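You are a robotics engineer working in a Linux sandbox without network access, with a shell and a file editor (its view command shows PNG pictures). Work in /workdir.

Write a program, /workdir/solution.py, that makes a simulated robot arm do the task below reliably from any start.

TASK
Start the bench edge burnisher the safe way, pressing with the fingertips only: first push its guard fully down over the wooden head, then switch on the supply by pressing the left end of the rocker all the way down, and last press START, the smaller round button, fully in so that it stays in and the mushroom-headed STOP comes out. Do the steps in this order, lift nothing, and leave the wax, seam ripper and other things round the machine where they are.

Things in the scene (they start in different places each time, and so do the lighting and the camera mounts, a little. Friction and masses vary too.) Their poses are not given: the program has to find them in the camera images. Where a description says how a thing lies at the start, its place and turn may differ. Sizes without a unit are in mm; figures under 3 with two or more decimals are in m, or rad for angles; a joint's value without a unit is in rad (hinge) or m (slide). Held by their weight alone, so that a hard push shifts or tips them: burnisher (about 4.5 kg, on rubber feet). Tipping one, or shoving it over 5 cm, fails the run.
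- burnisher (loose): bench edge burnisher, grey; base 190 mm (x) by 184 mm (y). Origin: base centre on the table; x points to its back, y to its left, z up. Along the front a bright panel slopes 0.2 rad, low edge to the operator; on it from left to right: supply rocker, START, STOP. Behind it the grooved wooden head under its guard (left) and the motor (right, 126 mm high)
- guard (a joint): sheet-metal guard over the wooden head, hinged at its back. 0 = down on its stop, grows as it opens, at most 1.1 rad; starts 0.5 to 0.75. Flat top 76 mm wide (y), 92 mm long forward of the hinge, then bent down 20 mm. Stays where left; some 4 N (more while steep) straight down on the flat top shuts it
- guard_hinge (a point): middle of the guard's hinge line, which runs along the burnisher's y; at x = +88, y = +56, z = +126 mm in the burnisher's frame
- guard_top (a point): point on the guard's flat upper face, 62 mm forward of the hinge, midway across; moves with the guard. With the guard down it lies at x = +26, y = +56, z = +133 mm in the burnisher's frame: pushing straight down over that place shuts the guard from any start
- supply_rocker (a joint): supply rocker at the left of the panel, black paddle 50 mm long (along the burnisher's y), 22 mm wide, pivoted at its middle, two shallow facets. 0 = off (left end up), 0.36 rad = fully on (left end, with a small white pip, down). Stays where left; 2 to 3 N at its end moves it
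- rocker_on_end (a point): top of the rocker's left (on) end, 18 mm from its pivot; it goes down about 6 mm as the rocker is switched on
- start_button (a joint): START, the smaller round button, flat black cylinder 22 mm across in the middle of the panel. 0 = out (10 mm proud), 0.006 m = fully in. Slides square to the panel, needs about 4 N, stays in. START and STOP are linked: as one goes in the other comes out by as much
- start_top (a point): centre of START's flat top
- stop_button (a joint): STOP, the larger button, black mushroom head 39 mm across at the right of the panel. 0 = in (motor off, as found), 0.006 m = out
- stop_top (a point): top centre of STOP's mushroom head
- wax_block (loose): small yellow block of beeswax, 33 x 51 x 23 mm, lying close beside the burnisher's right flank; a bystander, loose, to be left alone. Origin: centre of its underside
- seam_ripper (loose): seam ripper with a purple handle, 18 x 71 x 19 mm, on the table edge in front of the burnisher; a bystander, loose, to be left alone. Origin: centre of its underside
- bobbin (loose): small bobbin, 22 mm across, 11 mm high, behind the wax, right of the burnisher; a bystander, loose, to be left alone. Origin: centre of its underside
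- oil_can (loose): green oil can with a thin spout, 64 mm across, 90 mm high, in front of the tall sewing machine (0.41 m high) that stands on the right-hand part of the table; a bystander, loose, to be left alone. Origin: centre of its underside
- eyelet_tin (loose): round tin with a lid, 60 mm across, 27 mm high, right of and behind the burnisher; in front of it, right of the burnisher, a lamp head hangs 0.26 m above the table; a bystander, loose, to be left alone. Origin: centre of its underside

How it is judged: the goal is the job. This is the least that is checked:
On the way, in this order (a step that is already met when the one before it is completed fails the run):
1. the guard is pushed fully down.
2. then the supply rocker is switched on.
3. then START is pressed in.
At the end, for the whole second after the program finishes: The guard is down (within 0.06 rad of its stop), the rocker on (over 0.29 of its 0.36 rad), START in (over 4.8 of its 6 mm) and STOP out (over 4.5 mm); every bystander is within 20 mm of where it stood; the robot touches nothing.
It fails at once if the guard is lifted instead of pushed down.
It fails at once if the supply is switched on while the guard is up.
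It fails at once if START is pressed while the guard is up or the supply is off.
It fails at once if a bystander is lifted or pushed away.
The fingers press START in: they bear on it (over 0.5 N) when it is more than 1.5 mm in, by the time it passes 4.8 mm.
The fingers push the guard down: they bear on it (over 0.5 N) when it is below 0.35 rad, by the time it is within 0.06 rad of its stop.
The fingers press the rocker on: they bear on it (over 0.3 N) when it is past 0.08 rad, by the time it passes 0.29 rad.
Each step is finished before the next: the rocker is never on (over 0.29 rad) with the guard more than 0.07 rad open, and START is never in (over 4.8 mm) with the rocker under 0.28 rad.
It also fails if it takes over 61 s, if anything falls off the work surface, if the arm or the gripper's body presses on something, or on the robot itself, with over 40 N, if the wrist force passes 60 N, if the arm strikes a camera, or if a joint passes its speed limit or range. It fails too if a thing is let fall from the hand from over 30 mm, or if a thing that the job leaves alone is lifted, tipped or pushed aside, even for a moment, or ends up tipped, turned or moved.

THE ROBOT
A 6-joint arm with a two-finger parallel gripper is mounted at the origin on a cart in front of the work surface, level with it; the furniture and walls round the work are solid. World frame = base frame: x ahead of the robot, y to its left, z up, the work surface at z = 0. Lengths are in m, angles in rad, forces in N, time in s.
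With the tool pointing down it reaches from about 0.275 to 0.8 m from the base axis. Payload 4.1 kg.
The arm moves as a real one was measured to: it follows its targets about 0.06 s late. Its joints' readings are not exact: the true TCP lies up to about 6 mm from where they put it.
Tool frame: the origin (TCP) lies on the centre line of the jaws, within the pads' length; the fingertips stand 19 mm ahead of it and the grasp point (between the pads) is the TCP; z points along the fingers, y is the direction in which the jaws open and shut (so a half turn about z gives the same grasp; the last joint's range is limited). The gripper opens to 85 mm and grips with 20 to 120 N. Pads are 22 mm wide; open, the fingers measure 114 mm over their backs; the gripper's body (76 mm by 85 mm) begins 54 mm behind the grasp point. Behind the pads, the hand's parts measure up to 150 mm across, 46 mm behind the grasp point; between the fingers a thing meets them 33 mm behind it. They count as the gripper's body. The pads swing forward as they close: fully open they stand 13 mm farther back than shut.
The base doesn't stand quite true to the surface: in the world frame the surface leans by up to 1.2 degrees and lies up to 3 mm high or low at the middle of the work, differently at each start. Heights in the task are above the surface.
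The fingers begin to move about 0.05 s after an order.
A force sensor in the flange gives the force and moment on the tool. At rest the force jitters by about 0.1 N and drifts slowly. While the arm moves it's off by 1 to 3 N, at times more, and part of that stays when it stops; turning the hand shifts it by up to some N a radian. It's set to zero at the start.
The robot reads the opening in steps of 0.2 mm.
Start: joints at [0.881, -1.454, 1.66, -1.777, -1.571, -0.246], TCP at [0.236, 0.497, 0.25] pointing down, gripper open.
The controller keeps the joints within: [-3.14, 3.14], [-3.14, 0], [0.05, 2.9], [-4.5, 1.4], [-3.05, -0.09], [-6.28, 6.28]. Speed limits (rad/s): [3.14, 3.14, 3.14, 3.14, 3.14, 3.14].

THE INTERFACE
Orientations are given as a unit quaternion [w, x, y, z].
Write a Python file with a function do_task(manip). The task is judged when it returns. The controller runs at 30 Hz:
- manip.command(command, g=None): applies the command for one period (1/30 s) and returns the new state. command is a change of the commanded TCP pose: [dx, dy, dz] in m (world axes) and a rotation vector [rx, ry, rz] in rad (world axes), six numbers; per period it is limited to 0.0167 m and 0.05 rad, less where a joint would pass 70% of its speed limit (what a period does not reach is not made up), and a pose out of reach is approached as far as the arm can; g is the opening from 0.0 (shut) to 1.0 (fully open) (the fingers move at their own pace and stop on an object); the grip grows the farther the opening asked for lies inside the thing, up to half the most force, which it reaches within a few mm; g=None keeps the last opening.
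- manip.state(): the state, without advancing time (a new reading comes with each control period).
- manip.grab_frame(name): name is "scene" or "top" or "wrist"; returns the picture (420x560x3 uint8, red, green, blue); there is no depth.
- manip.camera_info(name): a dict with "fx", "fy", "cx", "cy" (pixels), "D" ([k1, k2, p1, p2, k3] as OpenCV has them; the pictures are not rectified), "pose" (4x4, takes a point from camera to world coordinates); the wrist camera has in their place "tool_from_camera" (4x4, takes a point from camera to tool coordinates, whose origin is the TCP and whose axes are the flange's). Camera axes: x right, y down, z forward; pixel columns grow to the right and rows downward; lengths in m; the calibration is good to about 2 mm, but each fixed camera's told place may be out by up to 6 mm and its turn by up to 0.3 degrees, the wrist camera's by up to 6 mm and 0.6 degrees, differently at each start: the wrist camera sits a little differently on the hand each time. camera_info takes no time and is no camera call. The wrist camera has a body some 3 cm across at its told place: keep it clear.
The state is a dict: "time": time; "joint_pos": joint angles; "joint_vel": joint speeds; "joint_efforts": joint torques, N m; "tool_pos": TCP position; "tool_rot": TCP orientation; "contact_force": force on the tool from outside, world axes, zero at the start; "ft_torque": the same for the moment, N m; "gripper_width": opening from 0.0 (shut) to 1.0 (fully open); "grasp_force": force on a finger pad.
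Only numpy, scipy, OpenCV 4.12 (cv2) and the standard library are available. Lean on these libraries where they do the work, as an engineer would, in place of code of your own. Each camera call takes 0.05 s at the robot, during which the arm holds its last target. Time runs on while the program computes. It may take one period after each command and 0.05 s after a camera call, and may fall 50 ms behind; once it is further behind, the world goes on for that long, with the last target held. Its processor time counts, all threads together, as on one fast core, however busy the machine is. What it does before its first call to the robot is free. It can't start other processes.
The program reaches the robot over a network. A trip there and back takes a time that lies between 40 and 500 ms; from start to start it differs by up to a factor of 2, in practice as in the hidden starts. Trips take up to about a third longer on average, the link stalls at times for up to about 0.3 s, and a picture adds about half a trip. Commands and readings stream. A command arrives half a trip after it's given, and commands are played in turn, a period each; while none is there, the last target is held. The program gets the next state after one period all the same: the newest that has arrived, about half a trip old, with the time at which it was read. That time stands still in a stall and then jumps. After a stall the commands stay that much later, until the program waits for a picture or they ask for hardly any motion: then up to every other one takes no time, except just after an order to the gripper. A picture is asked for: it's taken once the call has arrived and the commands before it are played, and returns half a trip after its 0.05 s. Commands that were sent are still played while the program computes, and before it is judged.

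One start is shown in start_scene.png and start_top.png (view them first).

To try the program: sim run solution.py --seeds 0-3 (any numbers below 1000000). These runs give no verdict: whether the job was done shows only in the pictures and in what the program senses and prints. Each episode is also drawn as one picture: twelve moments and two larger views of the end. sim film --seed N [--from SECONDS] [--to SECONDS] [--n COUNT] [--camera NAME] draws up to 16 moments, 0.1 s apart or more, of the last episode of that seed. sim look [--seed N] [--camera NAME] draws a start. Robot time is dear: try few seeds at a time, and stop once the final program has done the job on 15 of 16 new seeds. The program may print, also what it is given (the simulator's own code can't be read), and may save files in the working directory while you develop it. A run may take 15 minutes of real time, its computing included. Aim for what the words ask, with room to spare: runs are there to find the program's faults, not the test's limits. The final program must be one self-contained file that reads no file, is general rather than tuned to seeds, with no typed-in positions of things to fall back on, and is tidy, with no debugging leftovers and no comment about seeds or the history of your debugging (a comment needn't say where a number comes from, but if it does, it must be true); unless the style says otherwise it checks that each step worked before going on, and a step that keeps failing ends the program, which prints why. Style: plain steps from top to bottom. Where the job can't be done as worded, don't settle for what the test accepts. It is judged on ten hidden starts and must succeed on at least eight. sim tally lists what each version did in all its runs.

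View /workdir/start_scene.png

View /workdir/start_top.png

```bash
cd /workdir; ls -la; sim --help; sim run --help; sim look --help; sim film --help; nproc; python3 -c "import cv2,scipy,numpy;print(cv2.__version__,scipy.__version__,numpy.__version__)"
```

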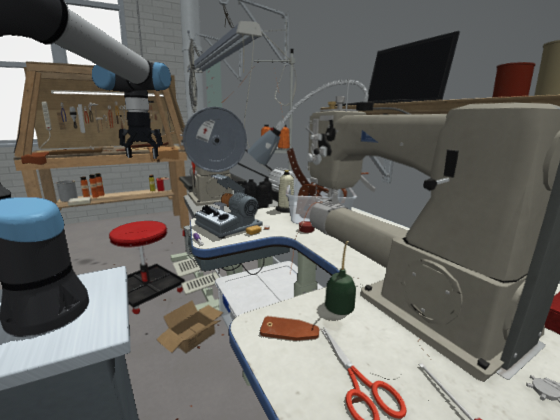

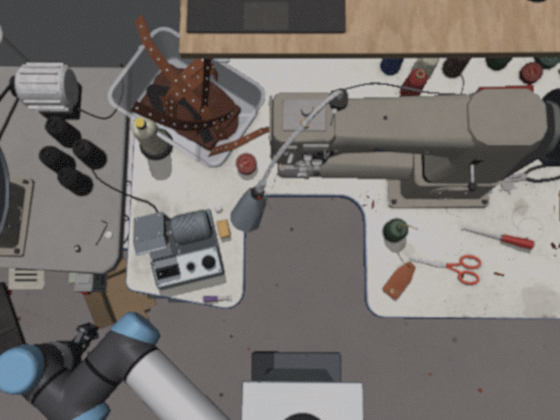

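```text
total 668
drwxr-xr-x  3 agent agent   4096 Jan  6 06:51 .
drwxr-xr-x 23 root  root    4096 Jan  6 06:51 ..
drwxr-xr-x  2 agent agent   4096 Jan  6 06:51 pics
-rw-r--r--  1 agent agent 299466 Jan  1  1970 start_scene.png
-rw-r--r--  1 agent agent 365763 Jan  1  1970 start_top.png
usage: sim [-h] {run,look,film,tally} ...

positional arguments:
  {run,look,film,tally}

options:
  -h, --help            show this help message and exit
usage: sim run [-h] [--seeds SEEDS] [--film] program

positional arguments:
  program

options:
  -h, --help     show this help message and exit
  --seeds SEEDS
  --film
usage: sim look [-h] [--seed SEED] [--camera CAMERA]

options:
  -h, --help       show this help message and exit
  --seed SEED
  --camera CAMERA
usage: sim film [-h] [--seed SEED] [--from START] [--to STOP] [--n N]
                [--camera CAMERA]

options:
  -h, --help       show this help message and exit
  --seed SEED
  --from START
  --to STOP
  --n N
  --camera CAMERA
4
4.12.0 1.16.1 2.3.5
```

```bash
cd /workdir; for s in 0 1 2 3 4 5; do sim look --seed $s --camera top; done; sim look --seed 0 --camera wrist; ls pics
cat > probe.py <<'E'
import numpy as np, cv2, pickle, time
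def do_task(manip):
    np.set_printoptions(precision=4,suppress=True)
    print(manip.state())
    for n in ("scene","top","wrist"):
        print(n, manip.camera_info(n))
E
sim run probe.py --seeds 0
```

```text
picture: /workdir/pics/look_1.png
picture: /workdir/pics/look_2.png
picture: /workdir/pics/look_3.png
picture: /workdir/pics/look_4.png
picture: /workdir/pics/look_5.png
picture: /workdir/pics/look_6.png
picture: /workdir/pics/look_7.png
look_1.png
look_2.png
look_3.png
look_4.png
look_5.png
look_6.png
look_7.png
seed 0: ran (1.3 s)
  peaks (forces smoothed over 0.04 s; joint_speed as a share of its limit): {'wrist_N': 0.03, 'joint_speed': 0.0}
  printed:
    {'time': 0.0, 'joint_pos': array([ 0.8809, -1.4535,  1.66  , -1.7773, -1.5708, -0.2462]), 'joint_vel': array([ 0.0015, -0.001 , -0.0034, -0.0017, -0.0029,  0.0001]), 'joint_efforts': array([ -0.0815, -28.2652, -22.623 ,  -2.5112,  -0.0129,   0.0019]), 'tool_pos': array([0.2361, 0.4967, 0.2503]), 'tool_rot': array([ 0.    ,  0.8454,  0.5342, -0.    ]), 'contact_force': array([0., 0., 0.]), 'ft_torque': array([-0.0001, -0.0013,  0.0008]), 'grasp_force': 0.0, 'gripper_width': 1.0001405152224825}
    scene {'fx': 282.25306242865526, 'fy': 282.25306242865526, 'cx': 278.2695542686239, 'cy': 206.7176229216299, 'D': array([-0.045,  0.   ,  0.   ,  0.   ,  0.   ]), 'pose': array([[ 0.8936, -0.1462,  0.4244,  0.1915],
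           [-0.4474, -0.2134,  0.8685, -0.6764],
           [-0.0364, -0.966 , -0.2561,  0.3421],
           [ 0.    ,  0.    ,  0.    ,  1.    ]])}
    top {'fx': 513.8509636230328, 'fy': 513.8509636230328, 'cx': 277.8077770604391, 'cy': 218.01400014540897, 'D': array([0.0346, 0.    , 0.    , 0.    , 0.    ]), 'pose': array([[ 0.0026, -0.9863,  0.1649,  0.3558],
           [-1.    , -0.0011,  0.0092,  0.0705],
           [-0.0089, -0.1649, -0.9863,  1.4227],
           [ 0.    ,  0.    ,  0.    ,  1.    ]])}
    wrist {'fx': 456.18951314086524, 'fy': 456.18951314086524, 'cx': 278.1220439180261, 'cy': 210.7609004959326, 'D': array([-0.0113,  0.    ,  0.    ,  0.    ,  0.    ]), 'tool_from_camera': array([[-0.0001, -0.9541, -0.2996,  0.0776],
           [ 1.    , -0.0002,  0.0001,  0.0102],
           [-0.0001, -0.2996,  0.9541, -0.1234],
           [ 0.    ,  0.    ,  0.    ,  1.    ]])}
1 run
```

```bash
cd /workdir; python3 -c "
import cv2,numpy as np
ims=[cv2.imread(f'pics/look_{i}.png') for i in range(1,8)]
print([i.shape for i in ims])
c=[cv2.resize(i[130:350,70:310],None,fx=2.5,fy=2.5,interpolation=cv2.INTER_CUBIC) for i in ims[:6]]
cv2.imwrite('m.png',np.vstack([np.hstack(c[:3]),np.hstack(c[3:])]))"
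```

View /workdir/m.png

View /workdir/pics/look_7.png

```text
[(420, 560, 3), (420, 560, 3), (420, 560, 3), (420, 560, 3), (420, 560, 3), (420, 560, 3), (420, 560, 3)]
```

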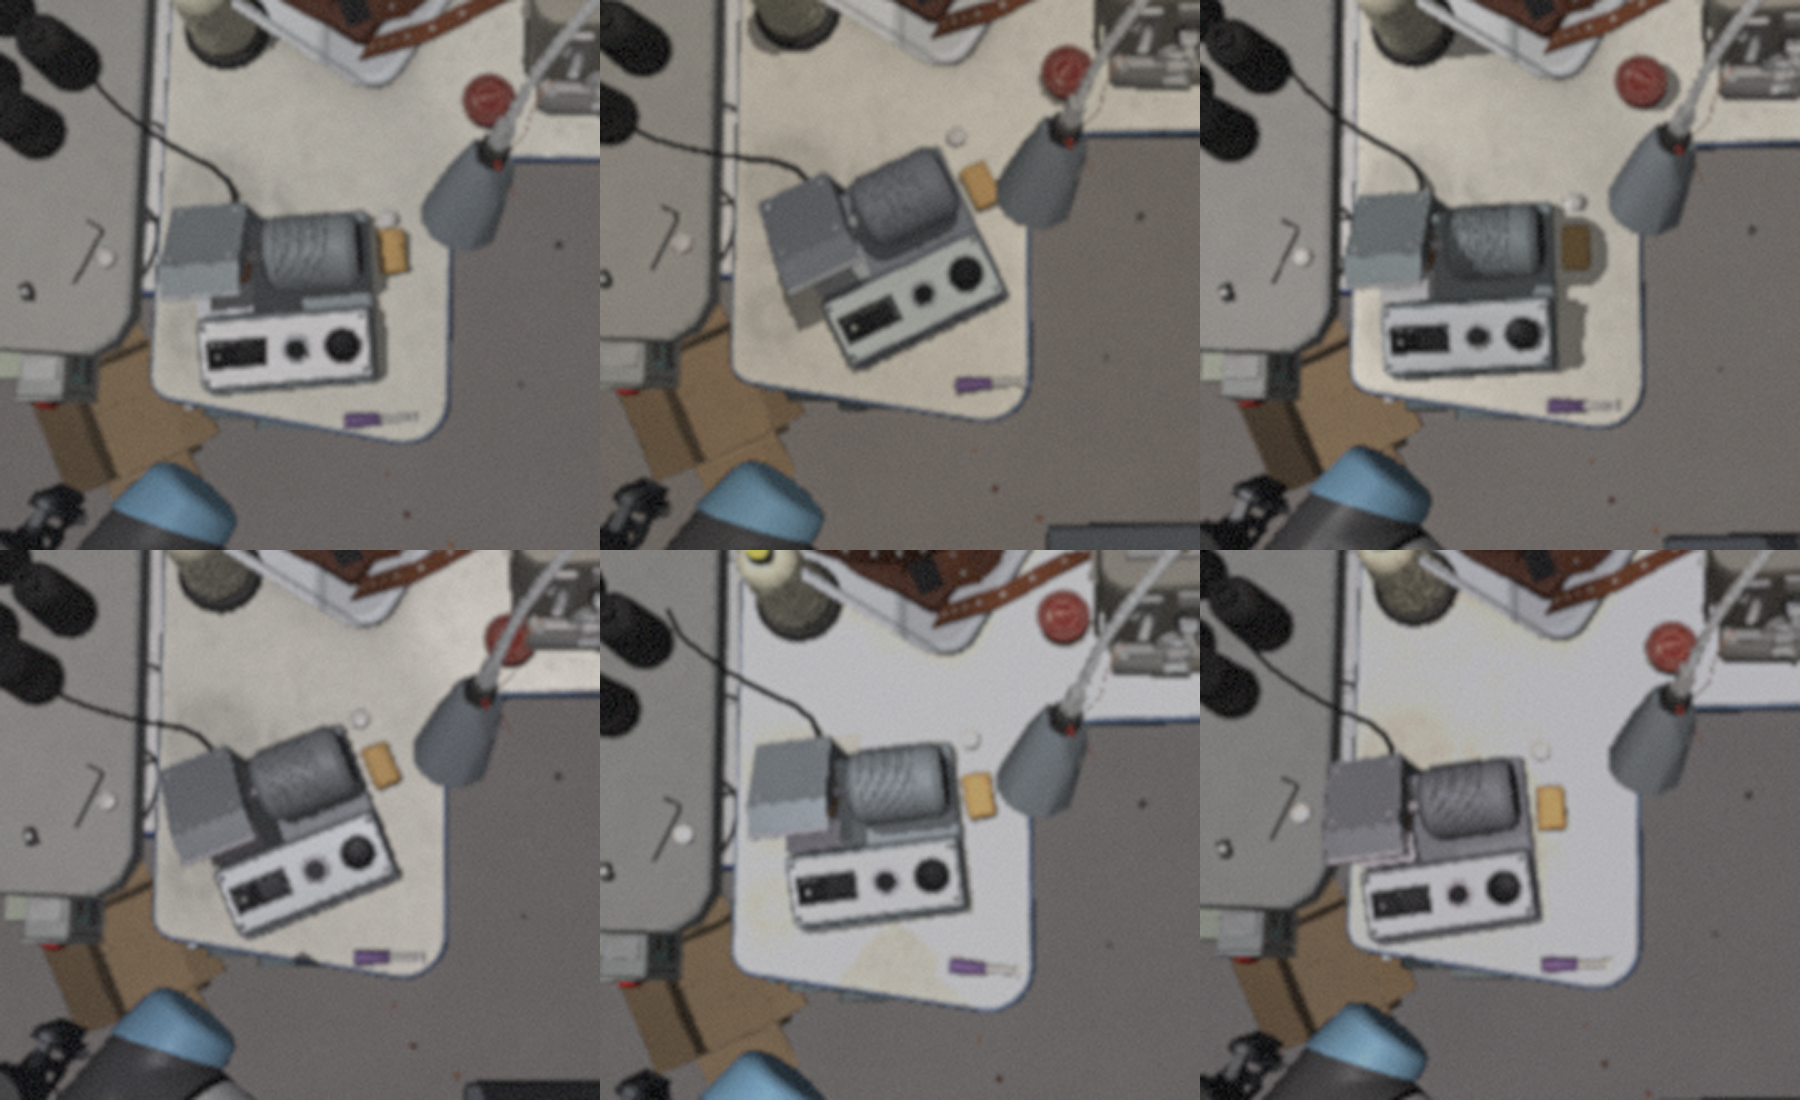

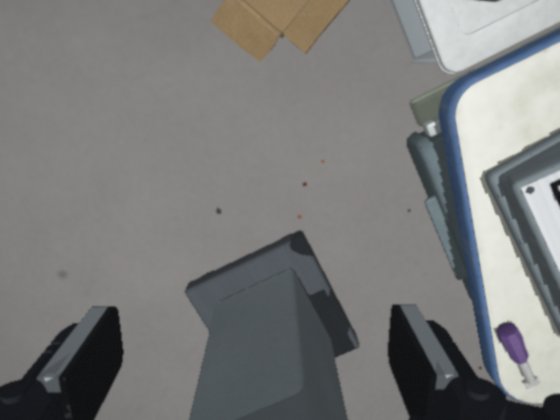

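```bash
cd /workdir; mkdir -p d; cat > probe.py <<'E'
import numpy as np, cv2, pickle, time
from scipy.spatial.transform import Rotation as Rot
def rot(s): return Rot.from_quat(s['tool_rot'],scalar_first=True)
def do_task(manip):
    np.set_printoptions(precision=4,suppress=True)
    s=manip.state(); P=[s['tool_pos'].copy(),rot(s)]
    out=[]
    def shot(n):
        t0=manip.state()['time']
        im=manip.grab_frame(n); s=manip.state(); out.append((n,im,s,manip.camera_info(n)))
        print(n,t0,s['time'],s['tool_pos']-P[0],(rot(s)*P[1].inv()).as_rotvec(),s['contact_force'],s['joint_pos'])
    def move(p,R,g=None):
        d=np.array(p)-P[0]; r=(R*P[1].inv()).as_rotvec()
        n=int(max(np.linalg.norm(d)/0.006,np.linalg.norm(r)/0.028,12))
        u=np.diff((1-np.cos(np.linspace(0,np.pi,n+1)))/2)
        for k in u: manip.command(np.r_[d*k,r*k],g)
        P[:]=[np.array(p),R]
        for i in range(8): manip.command(np.zeros(6),g)
    def ori(yaw,tilt=0): return Rot.from_euler('z',yaw)*Rot.from_euler('y',np.pi-tilt)
    shot('top'); shot('wrist')
    move([.43,.33,.26],ori(0.05),0.0); shot('wrist')
    move([.43,.33,.26],ori(0.05-1.57)); shot('wrist')
    move([.43,.40,.26],ori(0.05)); shot('wrist')
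    move([.40,.33,.17],ori(0.05)); shot('wrist')
    move([.41,.33,.12],ori(0.05,.2)); shot('wrist')
    move([.41,.385,.11],ori(0.05,.2)); shot('wrist')
    move([.38,.33,.07],ori(0.05,.7)); shot('wrist'); shot('scene')
    pickle.dump(out,open('d/p0.pkl','wb'))
E
python3 -c "
from scipy.spatial.transform import Rotation as Rot
import numpy as np
print((Rot.from_euler('y',np.pi-.2)).as_matrix())"
sim run probe.py --seeds 0
python3 -c "
import pickle,cv2,numpy as np
o=pickle.load(open('d/p0.pkl','rb'))
ims=[x[1][...,::-1] for x in o[1:]]
cv2.imwrite('m.png',np.vstack([np.hstack(ims[i:i+3]) for i in (0,3,6)]))"
```

View /workdir/m.png

```text
[[-0.98006658  0.          0.19866933]
 [ 0.          1.          0.        ]
 [-0.19866933  0.         -0.98006658]]
seed 0: ran (12.82 s)
  peaks (forces smoothed over 0.04 s; joint_speed as a share of its limit): {'wrist_N': 2.19, 'joint_speed': 0.7}
  printed:
    top 0.0 0.1167 [-0.  0.  0.] [ 0.  0. -0.] [ 0.1237 -0.0009 -0.0431] [ 0.8809 -1.4535  1.66   -1.7773 -1.5708 -0.2461]
    wrist 0.1167 0.25 [ 0.  0. -0.] [-0. -0. -0.] [-0.1022 -0.183  -0.0054] [ 0.8809 -1.4535  1.66   -1.7773 -1.5708 -0.2461]
    wrist 2.9417 3.1167 [ 0. -0.  0.] [ 0.     -0.     -0.0001] [-7.5424 -8.438  -0.2479] [ 0.4047 -1.477   1.6609 -1.7548 -1.5708 -2.7868]
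    wrist 5.25 5.4 [ 0.  0. -0.] [ 0.  0. -0.] [-3.6346  0.0367 -0.2316] [ 0.4048 -1.4769  1.661  -1.7548 -1.5708 -1.2168]
    wrist 7.5333 7.675 [-0.  0. -0.] [ 0.      0.0001 -0.    ] [-7.4509 -8.7615 -0.2141] [ 0.5191 -1.3689  1.5354 -1.7373 -1.5708 -2.6725]
    wrist 8.5667 8.725 [0. 0. 0.] [ 0. -0. -0.] [-7.4359 -8.1201 -0.0416] [ 0.4284 -1.4678  1.892  -1.995  -1.5708 -2.7631]
    wrist 9.3917 9.55 [ 0.  0. -0.] [-0.      0.     -0.0001] [-7.2776 -8.273  -1.1903] [ 0.4596 -1.4427  2.0807 -2.3926 -1.65   -2.7392]
    wrist 10.2167 10.375 [0. 0. 0.] [ 0. -0. -0.] [-7.0402 -8.3741 -1.0762] [ 0.5582 -1.3442  1.9877 -2.3897 -1.6676 -2.6419]
    wrist 11.2083 11.35 [0.0022 0.0038 0.0023] [-0.0018  0.0325  0.0002] [-6.0959 -8.2503 -4.1449] [ 0.6215 -1.2836  2.4091 -3.2817 -1.9122 -2.6742]
    scene 11.35 11.4917 [0.0022 0.0037 0.0023] [-0.0018  0.0324  0.0002] [-6.1698 -8.2708 -3.9593] [ 0.6215 -1.2836  2.409  -3.2817 -1.9122 -2.6742]
seed 0 drawn, picture: /workdir/pics/film_2_0.png
1 run
```

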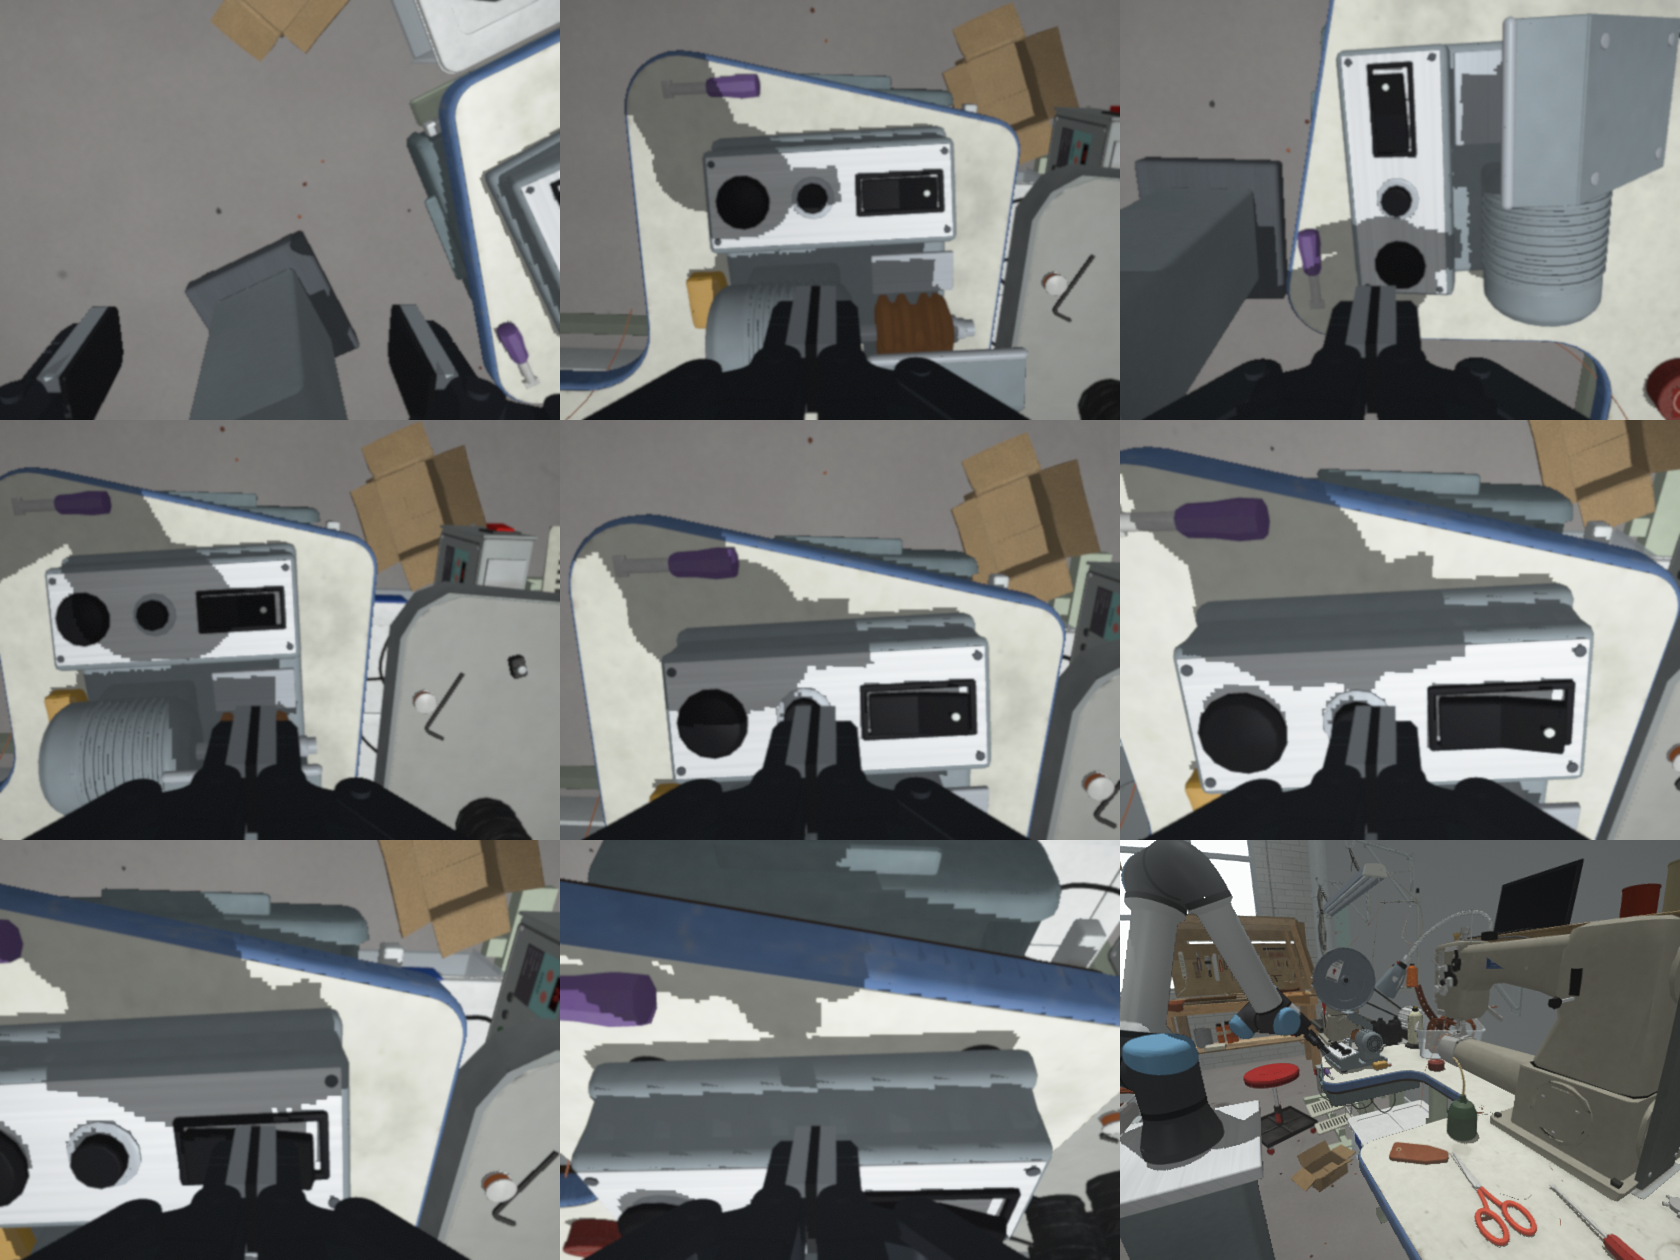

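```bash
cd /workdir; python3 -c "
import pickle,cv2,numpy as np
o=pickle.load(open('d/p0.pkl','rb'))
def z(i,x,y,w,h,f): 
    im=o[i][1][y:y+h,x:x+w,::-1]; im=(255*(im/255.)**.55).astype(np.uint8)
    return cv2.resize(im,None,fx=f,fy=f,interpolation=cv2.INTER_CUBIC)
cv2.imwrite('m.png',np.vstack([z(2,130,115,300,150,5),z(6,20,190,500,210,3),z(7,0,220,500,200,3)]))
for i in (2,3,4,5,6):
    g=o[i][1].max(2)
    print(i,o[i][2]['gripper_width'])
    for th in (45,):
        n,l,st,c=cv2.connectedComponentsWithStats((g<th).astype(np.uint8))
        print([(tuple(st[k].tolist()),c[k].round(1).tolist()) for k in range(1,n) if st[k,4]>100])
print(o[2][1].max(2)[198,150:400:3])
"
```

View /workdir/m.png

```text
2 0.0
[((496, 129, 16, 38, 281), [504.1, 149.1]), ((297, 171, 86, 44, 2805), [338.6, 193.4]), ((156, 176, 53, 53, 2137), [182.3, 202.1]), ((237, 184, 30, 28, 637), [251.8, 197.5]), ((25, 286, 443, 134, 23476), [249.3, 383.8]), ((519, 380, 41, 40, 1415), [541.0, 401.3])]
3 0.0
[((248, 63, 47, 93, 3000), [269.9, 113.5]), ((262, 187, 29, 29, 614), [275.9, 200.7]), ((256, 242, 49, 46, 1772), [279.8, 264.5]), ((22, 287, 448, 133, 23431), [248.7, 384.2])]
4 0.0
[((197, 168, 87, 45, 3007), [236.2, 190.4]), ((57, 173, 52, 52, 2111), [82.8, 198.7]), ((137, 181, 31, 30, 732), [151.9, 195.0]), ((25, 287, 506, 133, 25675), [269.5, 385.4])]
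5 0.0
[((530, 183, 18, 33, 308), [538.7, 200.5]), ((302, 260, 113, 59, 4635), [358.5, 291.9]), ((118, 270, 68, 67, 3551), [151.7, 302.7]), ((23, 278, 447, 142, 23627), [248.4, 383.2])]
6 0.0
[((309, 260, 144, 72, 7203), [380.7, 299.5]), ((80, 274, 86, 78, 5051), [121.6, 312.4]), ((24, 282, 443, 138, 23484), [248.9, 383.3])]
[107 109  58  17  16  15  16  16  19  19  20  19  22  19  22  21  21  19
  15  18  95 111 111 111 111 112 113 104  92  46  22  20  20  19  19  20
  20  24  20  54  98 101 113 116 211 224 223 224 214  54  48  40  38  38
  38  39  40  41  40  41  43  43  44  35  30  28  29  30  30  31  30  30
  36  30  30  31  55  40 149 230 224 144 188 200]
```

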